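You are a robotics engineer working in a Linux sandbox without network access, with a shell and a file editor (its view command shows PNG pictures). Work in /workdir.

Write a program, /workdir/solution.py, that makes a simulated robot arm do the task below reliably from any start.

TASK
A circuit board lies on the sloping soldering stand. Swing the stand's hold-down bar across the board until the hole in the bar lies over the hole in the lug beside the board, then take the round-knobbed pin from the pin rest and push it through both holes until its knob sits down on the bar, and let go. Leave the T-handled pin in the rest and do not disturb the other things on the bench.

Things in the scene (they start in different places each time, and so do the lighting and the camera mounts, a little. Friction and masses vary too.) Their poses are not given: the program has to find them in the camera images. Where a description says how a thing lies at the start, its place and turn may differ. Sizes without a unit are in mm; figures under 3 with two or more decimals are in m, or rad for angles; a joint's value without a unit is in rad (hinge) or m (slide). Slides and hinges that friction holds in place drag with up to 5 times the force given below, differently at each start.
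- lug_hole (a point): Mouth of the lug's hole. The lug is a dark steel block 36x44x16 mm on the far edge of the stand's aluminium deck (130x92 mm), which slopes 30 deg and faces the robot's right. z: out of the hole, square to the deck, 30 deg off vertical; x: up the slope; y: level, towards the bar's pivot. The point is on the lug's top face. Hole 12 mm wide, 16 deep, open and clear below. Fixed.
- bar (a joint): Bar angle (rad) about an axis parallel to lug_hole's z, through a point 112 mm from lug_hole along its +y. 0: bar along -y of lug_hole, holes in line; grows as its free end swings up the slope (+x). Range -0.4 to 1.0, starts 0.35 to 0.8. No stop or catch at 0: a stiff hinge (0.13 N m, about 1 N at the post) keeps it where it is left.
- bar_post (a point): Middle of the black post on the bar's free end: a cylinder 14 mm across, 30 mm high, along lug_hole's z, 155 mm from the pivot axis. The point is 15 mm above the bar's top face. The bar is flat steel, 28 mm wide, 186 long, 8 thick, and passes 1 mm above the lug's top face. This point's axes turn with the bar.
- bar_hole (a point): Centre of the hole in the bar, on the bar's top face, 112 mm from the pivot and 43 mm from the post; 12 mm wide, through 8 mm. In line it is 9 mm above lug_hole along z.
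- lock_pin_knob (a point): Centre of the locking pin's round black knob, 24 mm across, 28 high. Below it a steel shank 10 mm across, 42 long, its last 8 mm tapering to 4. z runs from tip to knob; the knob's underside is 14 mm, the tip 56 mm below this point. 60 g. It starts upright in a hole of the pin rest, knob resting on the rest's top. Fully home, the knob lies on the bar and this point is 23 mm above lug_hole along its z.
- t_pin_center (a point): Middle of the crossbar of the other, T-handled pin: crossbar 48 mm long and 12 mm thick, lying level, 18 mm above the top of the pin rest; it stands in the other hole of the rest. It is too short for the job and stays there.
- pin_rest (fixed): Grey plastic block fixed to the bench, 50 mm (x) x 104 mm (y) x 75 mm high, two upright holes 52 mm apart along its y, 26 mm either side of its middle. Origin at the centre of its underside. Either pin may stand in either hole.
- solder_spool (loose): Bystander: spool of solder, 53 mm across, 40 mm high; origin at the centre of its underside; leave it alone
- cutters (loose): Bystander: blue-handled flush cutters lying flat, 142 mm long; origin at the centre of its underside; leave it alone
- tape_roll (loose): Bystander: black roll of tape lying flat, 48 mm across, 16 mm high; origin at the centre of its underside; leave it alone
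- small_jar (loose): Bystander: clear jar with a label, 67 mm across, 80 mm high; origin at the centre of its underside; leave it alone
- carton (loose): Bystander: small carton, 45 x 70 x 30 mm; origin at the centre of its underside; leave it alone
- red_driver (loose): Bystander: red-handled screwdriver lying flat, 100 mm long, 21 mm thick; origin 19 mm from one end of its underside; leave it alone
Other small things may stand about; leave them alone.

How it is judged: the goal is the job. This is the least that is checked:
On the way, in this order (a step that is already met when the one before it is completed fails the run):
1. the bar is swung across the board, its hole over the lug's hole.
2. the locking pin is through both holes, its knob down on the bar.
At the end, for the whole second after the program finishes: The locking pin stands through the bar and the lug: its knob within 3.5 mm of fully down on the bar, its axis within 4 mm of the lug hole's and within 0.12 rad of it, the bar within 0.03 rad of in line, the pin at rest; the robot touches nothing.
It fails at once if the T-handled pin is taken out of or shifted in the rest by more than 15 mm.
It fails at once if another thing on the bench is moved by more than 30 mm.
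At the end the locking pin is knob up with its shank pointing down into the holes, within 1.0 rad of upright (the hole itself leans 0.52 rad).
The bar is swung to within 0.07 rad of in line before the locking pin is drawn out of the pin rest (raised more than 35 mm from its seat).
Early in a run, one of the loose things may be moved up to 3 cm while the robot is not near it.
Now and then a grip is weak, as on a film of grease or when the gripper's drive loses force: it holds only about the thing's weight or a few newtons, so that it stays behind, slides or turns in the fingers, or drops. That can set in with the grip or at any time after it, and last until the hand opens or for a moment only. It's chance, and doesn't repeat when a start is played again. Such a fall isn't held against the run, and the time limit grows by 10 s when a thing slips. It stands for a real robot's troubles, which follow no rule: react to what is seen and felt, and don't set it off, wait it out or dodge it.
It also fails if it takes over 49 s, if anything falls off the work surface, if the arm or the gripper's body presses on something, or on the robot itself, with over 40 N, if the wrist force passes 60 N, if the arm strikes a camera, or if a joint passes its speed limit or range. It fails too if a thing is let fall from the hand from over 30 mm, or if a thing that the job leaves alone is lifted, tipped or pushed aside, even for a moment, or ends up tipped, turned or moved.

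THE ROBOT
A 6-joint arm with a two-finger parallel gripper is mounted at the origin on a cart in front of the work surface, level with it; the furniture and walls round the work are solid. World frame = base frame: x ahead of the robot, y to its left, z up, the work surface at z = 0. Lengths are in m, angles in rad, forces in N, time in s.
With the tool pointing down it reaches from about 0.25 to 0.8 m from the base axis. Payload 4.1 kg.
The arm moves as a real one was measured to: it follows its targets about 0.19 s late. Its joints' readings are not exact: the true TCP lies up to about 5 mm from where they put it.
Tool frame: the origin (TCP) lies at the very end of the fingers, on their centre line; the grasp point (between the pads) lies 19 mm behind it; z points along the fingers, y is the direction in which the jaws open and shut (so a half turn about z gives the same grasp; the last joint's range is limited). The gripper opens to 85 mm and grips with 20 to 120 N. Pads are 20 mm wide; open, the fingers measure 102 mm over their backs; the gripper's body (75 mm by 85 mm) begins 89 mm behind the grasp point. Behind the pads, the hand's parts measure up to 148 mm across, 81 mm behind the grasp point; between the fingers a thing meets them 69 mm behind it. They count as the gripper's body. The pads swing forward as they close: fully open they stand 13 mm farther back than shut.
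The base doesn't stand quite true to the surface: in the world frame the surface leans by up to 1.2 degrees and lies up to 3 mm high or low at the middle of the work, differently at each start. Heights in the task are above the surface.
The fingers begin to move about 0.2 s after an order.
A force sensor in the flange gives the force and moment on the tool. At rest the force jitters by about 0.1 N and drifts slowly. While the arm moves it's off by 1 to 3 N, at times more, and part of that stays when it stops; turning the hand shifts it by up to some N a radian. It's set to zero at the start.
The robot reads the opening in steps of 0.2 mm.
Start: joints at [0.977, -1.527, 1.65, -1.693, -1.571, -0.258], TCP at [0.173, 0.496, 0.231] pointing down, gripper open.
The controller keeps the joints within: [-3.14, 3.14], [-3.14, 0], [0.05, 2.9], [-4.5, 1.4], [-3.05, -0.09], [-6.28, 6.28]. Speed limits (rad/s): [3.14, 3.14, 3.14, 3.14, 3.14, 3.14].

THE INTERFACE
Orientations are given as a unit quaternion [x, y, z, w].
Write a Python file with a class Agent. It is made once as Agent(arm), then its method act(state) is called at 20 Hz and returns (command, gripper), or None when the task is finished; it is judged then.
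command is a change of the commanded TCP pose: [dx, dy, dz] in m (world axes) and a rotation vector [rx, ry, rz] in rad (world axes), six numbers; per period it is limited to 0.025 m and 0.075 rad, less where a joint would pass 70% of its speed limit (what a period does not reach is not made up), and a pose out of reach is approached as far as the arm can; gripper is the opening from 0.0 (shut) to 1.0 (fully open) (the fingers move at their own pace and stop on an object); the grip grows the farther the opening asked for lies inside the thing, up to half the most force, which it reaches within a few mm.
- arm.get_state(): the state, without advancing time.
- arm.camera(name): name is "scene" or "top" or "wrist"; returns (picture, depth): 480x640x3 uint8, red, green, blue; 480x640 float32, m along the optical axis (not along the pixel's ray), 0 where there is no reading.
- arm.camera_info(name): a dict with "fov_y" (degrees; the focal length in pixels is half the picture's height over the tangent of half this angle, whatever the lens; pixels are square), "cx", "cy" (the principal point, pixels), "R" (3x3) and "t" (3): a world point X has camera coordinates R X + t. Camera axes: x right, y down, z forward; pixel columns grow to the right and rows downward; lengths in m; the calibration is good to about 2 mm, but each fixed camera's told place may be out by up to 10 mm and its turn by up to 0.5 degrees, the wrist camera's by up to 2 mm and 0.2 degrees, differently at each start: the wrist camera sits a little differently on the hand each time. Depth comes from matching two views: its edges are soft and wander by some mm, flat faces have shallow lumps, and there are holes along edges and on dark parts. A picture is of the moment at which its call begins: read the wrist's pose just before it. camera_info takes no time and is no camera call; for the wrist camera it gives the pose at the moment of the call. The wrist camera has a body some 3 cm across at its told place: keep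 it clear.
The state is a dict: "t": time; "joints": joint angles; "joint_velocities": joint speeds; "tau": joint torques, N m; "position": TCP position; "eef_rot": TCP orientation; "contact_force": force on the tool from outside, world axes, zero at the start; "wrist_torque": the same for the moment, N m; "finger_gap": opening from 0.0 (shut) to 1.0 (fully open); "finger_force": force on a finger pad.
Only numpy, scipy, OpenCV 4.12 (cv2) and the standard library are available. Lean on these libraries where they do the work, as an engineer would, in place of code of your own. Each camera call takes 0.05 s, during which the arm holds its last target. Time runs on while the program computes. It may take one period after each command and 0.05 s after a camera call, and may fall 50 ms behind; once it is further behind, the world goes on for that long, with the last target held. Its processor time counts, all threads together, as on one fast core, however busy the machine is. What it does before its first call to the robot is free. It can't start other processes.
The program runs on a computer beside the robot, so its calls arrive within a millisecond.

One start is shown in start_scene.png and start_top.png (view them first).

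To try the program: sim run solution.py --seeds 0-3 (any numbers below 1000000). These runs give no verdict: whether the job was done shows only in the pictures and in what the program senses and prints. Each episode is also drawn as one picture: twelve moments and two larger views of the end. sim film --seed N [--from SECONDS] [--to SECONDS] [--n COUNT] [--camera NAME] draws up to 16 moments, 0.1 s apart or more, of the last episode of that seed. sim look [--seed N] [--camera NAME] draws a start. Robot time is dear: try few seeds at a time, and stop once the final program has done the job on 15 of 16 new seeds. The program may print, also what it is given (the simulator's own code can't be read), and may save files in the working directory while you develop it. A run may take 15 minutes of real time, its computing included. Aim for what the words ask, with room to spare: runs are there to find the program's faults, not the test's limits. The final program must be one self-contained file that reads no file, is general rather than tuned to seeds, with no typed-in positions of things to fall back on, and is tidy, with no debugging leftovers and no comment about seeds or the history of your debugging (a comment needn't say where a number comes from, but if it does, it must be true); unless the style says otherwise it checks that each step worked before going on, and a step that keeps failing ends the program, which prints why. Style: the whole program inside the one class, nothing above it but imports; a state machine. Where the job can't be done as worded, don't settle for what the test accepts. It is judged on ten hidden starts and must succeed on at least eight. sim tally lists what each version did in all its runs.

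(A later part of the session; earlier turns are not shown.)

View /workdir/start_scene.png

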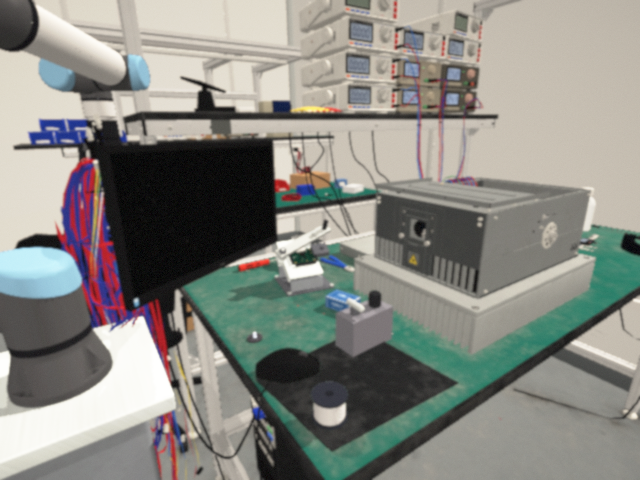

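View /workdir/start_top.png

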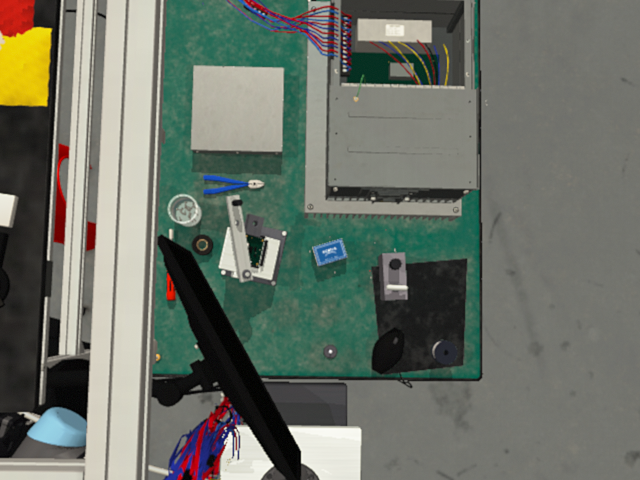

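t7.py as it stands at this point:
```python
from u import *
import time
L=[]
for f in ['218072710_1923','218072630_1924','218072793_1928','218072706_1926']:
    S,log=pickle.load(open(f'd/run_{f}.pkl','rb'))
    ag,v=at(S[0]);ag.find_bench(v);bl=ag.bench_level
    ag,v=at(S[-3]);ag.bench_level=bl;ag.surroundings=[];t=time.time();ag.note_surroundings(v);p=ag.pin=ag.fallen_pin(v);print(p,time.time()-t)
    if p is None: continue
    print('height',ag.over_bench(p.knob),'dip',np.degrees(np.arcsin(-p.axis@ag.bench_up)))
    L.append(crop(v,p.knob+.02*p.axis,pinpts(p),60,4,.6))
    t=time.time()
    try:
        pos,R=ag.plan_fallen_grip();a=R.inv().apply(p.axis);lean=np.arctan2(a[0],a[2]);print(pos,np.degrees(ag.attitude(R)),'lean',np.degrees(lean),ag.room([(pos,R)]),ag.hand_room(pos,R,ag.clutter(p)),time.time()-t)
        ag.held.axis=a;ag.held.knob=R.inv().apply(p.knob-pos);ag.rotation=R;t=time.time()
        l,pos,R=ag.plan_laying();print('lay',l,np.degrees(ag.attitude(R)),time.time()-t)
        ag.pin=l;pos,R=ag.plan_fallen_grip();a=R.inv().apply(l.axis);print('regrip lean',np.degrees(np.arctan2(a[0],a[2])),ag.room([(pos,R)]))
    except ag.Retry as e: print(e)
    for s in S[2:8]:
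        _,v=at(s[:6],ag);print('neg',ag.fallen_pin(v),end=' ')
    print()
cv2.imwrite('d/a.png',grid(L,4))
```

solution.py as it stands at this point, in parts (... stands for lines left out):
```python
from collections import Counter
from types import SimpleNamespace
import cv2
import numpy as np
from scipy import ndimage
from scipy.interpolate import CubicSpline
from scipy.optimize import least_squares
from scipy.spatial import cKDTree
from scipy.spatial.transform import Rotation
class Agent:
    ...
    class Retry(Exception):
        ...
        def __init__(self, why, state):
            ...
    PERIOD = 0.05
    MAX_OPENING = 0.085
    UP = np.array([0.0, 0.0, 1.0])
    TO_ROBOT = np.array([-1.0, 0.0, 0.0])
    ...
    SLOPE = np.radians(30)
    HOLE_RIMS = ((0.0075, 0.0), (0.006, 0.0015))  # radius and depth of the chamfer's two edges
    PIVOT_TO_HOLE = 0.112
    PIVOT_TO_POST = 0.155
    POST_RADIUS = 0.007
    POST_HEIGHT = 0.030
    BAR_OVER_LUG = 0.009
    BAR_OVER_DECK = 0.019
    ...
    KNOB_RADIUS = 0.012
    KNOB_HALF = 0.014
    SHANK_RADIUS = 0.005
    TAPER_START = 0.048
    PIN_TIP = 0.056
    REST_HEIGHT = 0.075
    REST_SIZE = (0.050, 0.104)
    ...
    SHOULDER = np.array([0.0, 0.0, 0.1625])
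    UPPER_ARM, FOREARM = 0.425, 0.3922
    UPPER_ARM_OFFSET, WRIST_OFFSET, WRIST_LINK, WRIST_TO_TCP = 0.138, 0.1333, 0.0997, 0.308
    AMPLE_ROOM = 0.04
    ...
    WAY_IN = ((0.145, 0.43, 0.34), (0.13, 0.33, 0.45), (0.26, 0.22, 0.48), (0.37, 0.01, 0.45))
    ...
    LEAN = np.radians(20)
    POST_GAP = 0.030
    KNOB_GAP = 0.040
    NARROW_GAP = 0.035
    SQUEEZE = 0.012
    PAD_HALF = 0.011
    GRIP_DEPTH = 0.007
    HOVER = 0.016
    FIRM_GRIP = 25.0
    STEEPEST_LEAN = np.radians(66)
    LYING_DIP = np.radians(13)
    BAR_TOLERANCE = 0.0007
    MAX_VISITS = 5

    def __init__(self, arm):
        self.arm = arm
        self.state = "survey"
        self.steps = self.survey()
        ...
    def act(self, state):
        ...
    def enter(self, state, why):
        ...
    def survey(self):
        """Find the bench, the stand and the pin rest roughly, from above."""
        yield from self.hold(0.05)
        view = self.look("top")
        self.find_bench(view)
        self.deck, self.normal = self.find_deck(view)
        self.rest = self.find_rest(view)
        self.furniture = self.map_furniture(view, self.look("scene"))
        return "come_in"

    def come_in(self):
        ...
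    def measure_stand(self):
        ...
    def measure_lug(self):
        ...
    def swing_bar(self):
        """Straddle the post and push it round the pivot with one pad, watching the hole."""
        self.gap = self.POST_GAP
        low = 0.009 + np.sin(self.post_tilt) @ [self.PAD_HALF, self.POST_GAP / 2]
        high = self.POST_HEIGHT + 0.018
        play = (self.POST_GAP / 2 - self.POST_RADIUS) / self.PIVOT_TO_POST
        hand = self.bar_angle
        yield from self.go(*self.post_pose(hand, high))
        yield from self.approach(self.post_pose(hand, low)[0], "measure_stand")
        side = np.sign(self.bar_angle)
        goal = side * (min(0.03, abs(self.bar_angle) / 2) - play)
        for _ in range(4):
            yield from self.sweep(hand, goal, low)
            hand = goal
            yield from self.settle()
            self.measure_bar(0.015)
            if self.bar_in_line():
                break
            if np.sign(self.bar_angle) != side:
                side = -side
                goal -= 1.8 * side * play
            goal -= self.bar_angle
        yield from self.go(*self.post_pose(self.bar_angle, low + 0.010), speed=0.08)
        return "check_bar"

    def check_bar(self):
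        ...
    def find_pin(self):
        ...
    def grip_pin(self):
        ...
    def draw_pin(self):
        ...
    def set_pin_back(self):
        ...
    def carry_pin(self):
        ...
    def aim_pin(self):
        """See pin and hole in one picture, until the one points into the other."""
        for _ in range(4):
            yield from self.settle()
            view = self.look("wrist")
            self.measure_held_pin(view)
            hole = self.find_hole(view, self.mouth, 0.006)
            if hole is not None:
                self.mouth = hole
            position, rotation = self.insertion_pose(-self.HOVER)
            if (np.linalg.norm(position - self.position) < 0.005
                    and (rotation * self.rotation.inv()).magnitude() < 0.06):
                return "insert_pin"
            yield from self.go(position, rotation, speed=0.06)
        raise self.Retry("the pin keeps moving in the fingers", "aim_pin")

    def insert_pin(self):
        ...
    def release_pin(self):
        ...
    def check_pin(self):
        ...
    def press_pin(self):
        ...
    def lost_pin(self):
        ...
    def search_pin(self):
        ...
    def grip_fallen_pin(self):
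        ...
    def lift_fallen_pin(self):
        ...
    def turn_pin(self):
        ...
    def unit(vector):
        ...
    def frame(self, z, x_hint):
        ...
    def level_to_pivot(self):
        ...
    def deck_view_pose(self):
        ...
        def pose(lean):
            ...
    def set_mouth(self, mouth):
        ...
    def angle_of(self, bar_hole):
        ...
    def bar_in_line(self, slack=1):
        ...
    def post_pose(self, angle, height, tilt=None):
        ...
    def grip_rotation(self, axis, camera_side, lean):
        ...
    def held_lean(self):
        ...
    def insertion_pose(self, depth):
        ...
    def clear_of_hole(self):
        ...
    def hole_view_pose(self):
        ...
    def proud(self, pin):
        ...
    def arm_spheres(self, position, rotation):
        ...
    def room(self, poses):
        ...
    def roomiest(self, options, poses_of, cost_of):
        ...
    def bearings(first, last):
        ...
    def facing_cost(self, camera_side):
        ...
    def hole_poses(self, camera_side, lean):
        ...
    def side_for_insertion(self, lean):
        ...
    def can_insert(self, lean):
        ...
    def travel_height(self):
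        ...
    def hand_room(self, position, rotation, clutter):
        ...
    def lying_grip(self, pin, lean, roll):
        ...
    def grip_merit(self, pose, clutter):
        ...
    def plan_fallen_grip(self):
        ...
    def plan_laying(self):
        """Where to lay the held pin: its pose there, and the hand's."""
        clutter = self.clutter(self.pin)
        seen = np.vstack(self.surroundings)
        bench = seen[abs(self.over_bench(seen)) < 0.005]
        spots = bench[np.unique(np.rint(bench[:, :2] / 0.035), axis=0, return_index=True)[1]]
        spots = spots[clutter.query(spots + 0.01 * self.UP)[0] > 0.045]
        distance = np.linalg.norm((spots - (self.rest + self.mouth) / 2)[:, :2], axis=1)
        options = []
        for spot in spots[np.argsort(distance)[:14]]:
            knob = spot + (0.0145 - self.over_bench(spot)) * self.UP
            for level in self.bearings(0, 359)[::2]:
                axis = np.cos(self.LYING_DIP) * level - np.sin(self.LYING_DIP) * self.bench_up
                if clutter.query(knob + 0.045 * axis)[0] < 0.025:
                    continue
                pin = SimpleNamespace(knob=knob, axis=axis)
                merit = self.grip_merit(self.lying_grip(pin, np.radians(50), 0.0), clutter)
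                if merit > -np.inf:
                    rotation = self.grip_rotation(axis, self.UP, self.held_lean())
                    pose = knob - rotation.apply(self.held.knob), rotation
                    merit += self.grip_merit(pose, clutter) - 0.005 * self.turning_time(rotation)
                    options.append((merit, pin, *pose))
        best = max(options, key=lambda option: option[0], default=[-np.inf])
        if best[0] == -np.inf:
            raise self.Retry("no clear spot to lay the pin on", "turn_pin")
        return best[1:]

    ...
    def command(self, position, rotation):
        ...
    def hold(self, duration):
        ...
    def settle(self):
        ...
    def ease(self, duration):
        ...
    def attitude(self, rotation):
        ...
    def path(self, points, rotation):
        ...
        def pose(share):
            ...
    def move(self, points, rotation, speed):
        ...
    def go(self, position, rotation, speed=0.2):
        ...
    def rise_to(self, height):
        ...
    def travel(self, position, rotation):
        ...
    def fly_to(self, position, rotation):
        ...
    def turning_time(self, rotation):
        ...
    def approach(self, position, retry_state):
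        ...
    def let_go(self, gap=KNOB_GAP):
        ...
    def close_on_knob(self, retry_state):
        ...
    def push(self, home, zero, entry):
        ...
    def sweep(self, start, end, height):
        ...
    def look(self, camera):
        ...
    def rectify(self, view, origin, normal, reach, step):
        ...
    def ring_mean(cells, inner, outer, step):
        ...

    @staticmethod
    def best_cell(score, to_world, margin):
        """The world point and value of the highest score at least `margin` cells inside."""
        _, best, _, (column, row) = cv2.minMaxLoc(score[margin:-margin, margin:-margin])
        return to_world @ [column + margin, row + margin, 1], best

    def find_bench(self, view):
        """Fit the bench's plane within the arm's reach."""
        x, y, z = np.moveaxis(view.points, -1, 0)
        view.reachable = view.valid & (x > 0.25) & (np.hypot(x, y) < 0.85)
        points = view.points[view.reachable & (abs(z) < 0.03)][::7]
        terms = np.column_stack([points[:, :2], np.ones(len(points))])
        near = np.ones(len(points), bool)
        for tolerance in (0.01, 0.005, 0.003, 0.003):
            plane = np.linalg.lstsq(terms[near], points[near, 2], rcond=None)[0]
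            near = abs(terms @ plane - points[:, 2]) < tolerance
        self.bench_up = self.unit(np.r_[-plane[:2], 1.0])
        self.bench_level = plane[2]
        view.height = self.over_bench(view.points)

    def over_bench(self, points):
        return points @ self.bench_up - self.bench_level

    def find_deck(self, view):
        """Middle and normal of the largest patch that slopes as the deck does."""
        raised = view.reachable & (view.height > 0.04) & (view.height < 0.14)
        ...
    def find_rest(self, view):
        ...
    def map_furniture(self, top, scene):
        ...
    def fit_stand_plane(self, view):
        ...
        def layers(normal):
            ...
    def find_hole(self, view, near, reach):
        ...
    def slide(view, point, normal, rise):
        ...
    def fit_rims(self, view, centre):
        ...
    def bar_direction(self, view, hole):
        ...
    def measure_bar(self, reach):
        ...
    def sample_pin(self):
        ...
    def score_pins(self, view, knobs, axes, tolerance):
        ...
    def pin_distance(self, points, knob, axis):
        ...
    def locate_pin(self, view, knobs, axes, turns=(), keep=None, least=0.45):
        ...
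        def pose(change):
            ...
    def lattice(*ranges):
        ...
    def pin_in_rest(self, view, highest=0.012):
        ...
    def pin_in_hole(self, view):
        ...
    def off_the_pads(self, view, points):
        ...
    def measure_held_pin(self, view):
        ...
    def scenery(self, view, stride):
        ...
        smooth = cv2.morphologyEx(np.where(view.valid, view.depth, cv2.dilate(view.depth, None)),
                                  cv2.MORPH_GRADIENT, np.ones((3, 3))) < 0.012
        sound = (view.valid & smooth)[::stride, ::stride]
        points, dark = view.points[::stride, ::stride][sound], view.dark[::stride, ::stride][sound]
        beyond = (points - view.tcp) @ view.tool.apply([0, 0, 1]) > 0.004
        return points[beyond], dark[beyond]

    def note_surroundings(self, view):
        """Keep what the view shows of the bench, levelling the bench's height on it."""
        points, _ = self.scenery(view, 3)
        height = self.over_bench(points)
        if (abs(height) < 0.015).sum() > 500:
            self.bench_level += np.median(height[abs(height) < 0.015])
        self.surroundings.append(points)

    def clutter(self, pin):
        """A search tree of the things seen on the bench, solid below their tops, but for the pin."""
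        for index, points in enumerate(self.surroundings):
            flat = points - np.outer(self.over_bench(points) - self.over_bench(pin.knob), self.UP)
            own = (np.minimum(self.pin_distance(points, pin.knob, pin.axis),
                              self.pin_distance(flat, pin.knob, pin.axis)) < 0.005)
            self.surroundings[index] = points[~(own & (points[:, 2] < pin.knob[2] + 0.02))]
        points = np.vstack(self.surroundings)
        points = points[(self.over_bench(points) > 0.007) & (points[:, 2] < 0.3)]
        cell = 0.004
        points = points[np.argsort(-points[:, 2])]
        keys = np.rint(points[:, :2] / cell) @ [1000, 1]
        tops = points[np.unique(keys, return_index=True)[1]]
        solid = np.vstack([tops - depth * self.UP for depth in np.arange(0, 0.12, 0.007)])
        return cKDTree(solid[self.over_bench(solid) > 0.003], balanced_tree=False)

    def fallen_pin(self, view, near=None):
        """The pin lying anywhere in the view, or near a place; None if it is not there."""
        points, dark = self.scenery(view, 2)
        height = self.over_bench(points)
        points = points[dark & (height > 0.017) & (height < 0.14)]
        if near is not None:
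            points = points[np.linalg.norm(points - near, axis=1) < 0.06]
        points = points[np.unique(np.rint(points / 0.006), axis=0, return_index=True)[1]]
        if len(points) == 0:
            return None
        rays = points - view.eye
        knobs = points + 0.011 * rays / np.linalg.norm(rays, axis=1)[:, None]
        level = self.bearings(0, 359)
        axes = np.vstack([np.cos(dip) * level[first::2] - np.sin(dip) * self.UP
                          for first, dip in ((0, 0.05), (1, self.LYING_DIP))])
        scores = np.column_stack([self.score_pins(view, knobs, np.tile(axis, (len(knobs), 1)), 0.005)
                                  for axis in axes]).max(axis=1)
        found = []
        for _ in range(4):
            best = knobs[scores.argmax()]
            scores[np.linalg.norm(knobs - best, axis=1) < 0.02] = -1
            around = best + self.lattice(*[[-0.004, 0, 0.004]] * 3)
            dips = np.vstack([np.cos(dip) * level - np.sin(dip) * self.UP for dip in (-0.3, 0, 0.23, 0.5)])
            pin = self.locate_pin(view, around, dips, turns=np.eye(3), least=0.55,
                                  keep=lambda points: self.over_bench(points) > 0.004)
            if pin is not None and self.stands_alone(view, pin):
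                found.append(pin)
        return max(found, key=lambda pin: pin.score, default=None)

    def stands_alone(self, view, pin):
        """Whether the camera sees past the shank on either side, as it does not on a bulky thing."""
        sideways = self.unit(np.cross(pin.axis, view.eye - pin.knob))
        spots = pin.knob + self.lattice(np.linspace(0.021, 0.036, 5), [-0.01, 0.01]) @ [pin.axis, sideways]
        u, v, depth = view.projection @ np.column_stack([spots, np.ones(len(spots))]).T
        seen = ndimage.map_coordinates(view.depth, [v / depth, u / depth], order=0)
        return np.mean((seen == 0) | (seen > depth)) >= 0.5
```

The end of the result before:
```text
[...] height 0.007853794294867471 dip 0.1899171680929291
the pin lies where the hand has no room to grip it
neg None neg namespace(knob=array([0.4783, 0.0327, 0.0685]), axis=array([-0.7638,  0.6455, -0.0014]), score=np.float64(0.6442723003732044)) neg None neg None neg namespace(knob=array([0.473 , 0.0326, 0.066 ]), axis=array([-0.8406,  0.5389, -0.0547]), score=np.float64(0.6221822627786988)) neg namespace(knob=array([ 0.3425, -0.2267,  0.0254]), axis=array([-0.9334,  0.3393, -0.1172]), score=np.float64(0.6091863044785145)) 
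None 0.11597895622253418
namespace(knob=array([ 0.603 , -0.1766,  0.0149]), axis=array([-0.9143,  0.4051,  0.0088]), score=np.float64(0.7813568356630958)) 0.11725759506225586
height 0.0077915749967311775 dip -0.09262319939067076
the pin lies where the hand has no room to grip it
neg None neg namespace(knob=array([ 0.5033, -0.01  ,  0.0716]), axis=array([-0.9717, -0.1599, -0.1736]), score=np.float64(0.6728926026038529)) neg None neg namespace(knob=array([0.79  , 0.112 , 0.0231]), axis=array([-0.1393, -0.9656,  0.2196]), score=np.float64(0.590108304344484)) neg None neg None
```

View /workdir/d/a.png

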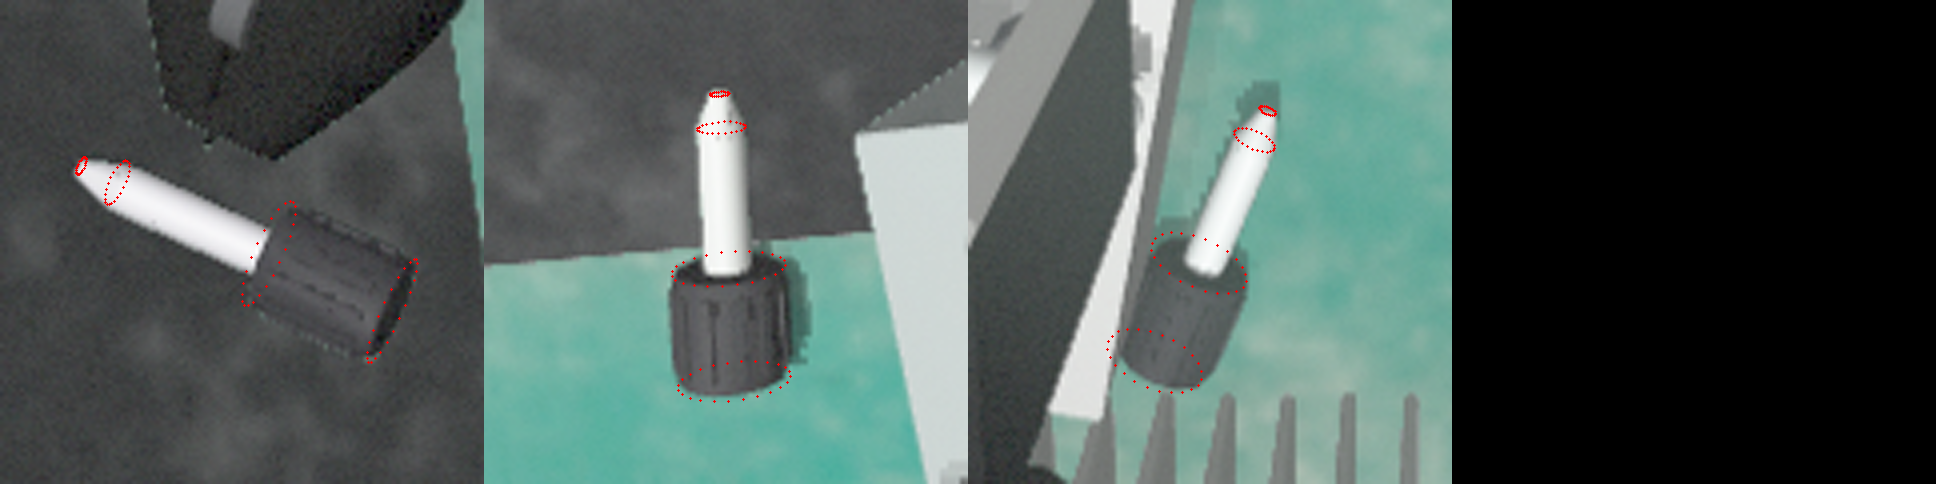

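```bash
cd /workdir; python3 - <<'E'
s=open('solution.py').read()
def rep(a,b,n=1):
    global s
    assert a in s,a
    s=s.replace(a,b,n)
def between(a,b,new):
    global s
    i=s.index(a);j=s.index(b,i) if b else len(s);s=s[:i]+new+s[j:]
between("    def find_bench","    def over_bench",'''    def fit_bench(self, points):
        """Fit the bench's plane to those of the points that lie on it."""
        points = points[(abs(points[:, 2]) < 0.03) & (points[:, 0] > 0.25)]
        if len(points) < 1000:
            raise self.Retry("cannot see the bench", self.state)
        terms = np.column_stack([points[:, :2], np.ones(len(points))])
        near = np.ones(len(points), bool)
        for tolerance in (0.01, 0.005, 0.003, 0.003):
            plane = np.linalg.lstsq(terms[near], points[near, 2], rcond=None)[0]
            near = abs(terms @ plane - points[:, 2]) < tolerance
        self.bench_up = self.unit(np.r_[-plane[:2], 1.0])
        self.bench_level = plane[2]

''')
rep('''        self.find_bench(view)
''','''        x, y, _ = np.moveaxis(view.points, -1, 0)
        view.reachable = view.valid & (x > 0.25) & (np.hypot(x, y) < 0.85)
        self.fit_bench(view.points[view.reachable][::7])
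        view.height = self.over_bench(view.points)
''')
between("    def note_surroundings","    def clutter",'''    def note_surroundings(self, view):
        """Keep what the view shows of the bench, and fit the bench's plane to it anew."""
        self.surroundings.append(self.scenery(view, 3)[0])
        self.fit_bench(np.vstack(self.surroundings))

''')
rep("    LYING_DIP = np.radians(13)\n","")
rep('''            knob = spot + (0.0145 - self.over_bench(spot)) * self.UP
            for level in self.bearings(0, 359)[::2]:
                axis = np.cos(self.LYING_DIP) * level - np.sin(self.LYING_DIP) * self.bench_up
''','''            knob = spot + (self.KNOB_RADIUS - self.over_bench(spot)) * self.UP
            for level in self.bearings(0, 359)[::2]:
                axis = self.unit(level - (level @ self.bench_up) * self.bench_up)
''')
rep("self.lying_grip(pin, np.radians(50), 0.0)","self.lying_grip(pin, np.radians(57.5), 0.0)")
rep('''        axes = np.vstack([np.cos(dip) * level[first::2] - np.sin(dip) * self.UP
                          for first, dip in ((0, 0.05), (1, self.LYING_DIP))])
''','''        axes = np.vstack([np.cos(dip) * level[::every] - np.sin(dip) * self.UP
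                          for dip, every in ((0, 1), (0.3, 2))])
''')
rep("least=0.55","least=0.6")
rep("for _ in range(4):\n            best = knobs","for _ in range(6):\n            best = knobs")
between("    def stands_alone",None,'''    def stands_alone(self, view, pin):
        """Whether the shank is bright and the camera sees past the pin, as on no other dark thing."""

        def sample(picture, along, across):
            sideways = self.unit(np.cross(pin.axis, view.eye - pin.knob))
            spots = pin.knob + self.lattice(along, across) @ [pin.axis, sideways]
            u, v, depth = view.projection @ np.column_stack([spots, np.ones(len(spots))]).T
            return ndimage.map_coordinates(picture, [v / depth, u / depth], order=0), depth

        shank, knob = np.linspace(0.022, 0.044, 5), np.linspace(-0.008, 0.008, 3)
        for along, across in ((shank, [-0.01, 0.01]), (knob, [-0.017, 0.017])):
            seen, depth = sample(view.depth, along, across)
            if np.mean((seen == 0) | (seen > depth)) < 0.5:
                return False
        grey = view.image.min(axis=2)
        return np.median(sample(grey, shank, [0])[0]) > 1.5 * np.median(sample(grey, knob, [0])[0]) + 15
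''')
open('solution.py','w').write(s)
t=open('t7.py').read()
t=t.replace("ag,v=at(S[0]);ag.find_bench(v);bl=ag.bench_level","").replace("ag.bench_level=bl;","")
t=t.replace("""    except ag.Retry as e: print(e)
""","""    except ag.Retry as e:
        print(e);cl=ag.clutter(p)
        for lean in range(50,135,10):
            o=[]
            for roll in(-18,-10,0,10,18):
                g=ag.lying_grip(p,np.radians(lean),np.radians(roll));o.append(None if g is None else (round(ag.hand_room(*g,cl)*1000),round(ag.room([g])*1000)))
            print(lean,o)
""")
open('t7.py','w').write(t)
E
python3 t7.py
```

```text
namespace(knob=array([ 0.4059, -0.2226,  0.0238]), axis=array([-0.4284, -0.9035, -0.011 ]), score=np.float64(0.8984598109567445)) 0.19942736625671387
height 0.013623774883343764 dip 1.0809437235845767
[ 0.4055 -0.2236  0.0169] [ -8.4689   4.0151 244.6344] lean 80.0 0.03891126750407096 0.007831474074229686 0.03901362419128418
lay namespace(knob=array([ 0.4388, -0.1551,  0.0216]), axis=array([-0.4999, -0.866 ,  0.009 ])) [ -9.1055   5.2557 240.0065] 0.19253087043762207
regrip lean 57.5 0.04
neg None neg None neg None neg None neg None neg None 
namespace(knob=array([ 0.5537, -0.3353,  0.0092]), axis=array([-0.9985,  0.0507, -0.0187]), score=np.float64(0.804792953363563)) 0.18954944610595703
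height 0.008021972857922261 dip 0.5765711264603633
the pin lies where the hand has no room to grip it
50 [None, None, (33, -48), None, None]
60 [None, None, (26, -47), None, None]
70 [None, (31, -49), (16, -47), (6, -49), None]
80 [None, (27, -46), (10, -47), (-5, -48), None]
90 [(37, -49), (25, -46), (10, -46), (-5, -41), (-16, -33)]
100 [None, (24, -49), (11, -44), (-2, -35), None]
110 [None, (22, -49), (7, -47), (-6, -37), None]
120 [None, None, (1, -47), None, None]
130 [None, None, (-6, -47), None, None]
neg None neg None neg namespace(knob=array([0.4816, 0.0299, 0.0685]), axis=array([-0.5734, -0.7126, -0.4042]), score=np.float64(0.6628049448322013)) neg None neg None neg None 
None 0.1804366111755371
namespace(knob=array([ 0.603 , -0.1765,  0.0149]), axis=array([-0.9143,  0.4049,  0.0088]), score=np.float64(0.7813449832357392)) 0.18886137008666992
height 0.008733297797368426 dip 0.16795773224278868
the pin lies where the hand has no room to grip it
50 [None, None, (-5, -46), None, None]
60 [None, None, (-8, -46), None, None]
70 [None, (-9, -47), (-13, -47), (-12, -49), None]
80 [None, (-13, -44), (-18, -35), (-18, -38), None]
90 [(3, -38), (-5, -28), (-10, -16), (-16, -18), (-20, -25)]
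100 [None, (2, -13), (-3, -2), (-10, 8), None]
110 [None, (-3, -5), (-3, 4), (-11, 15), None]
120 [None, None, (-3, 1), None, None]
130 [None, None, (-5, -16), None, None]
neg None neg None neg namespace(knob=array([ 0.488 , -0.0165,  0.0671]), axis=array([-0.3817, -0.8339, -0.3987]), score=np.float64(0.645508376506185)) neg None neg None neg None
```

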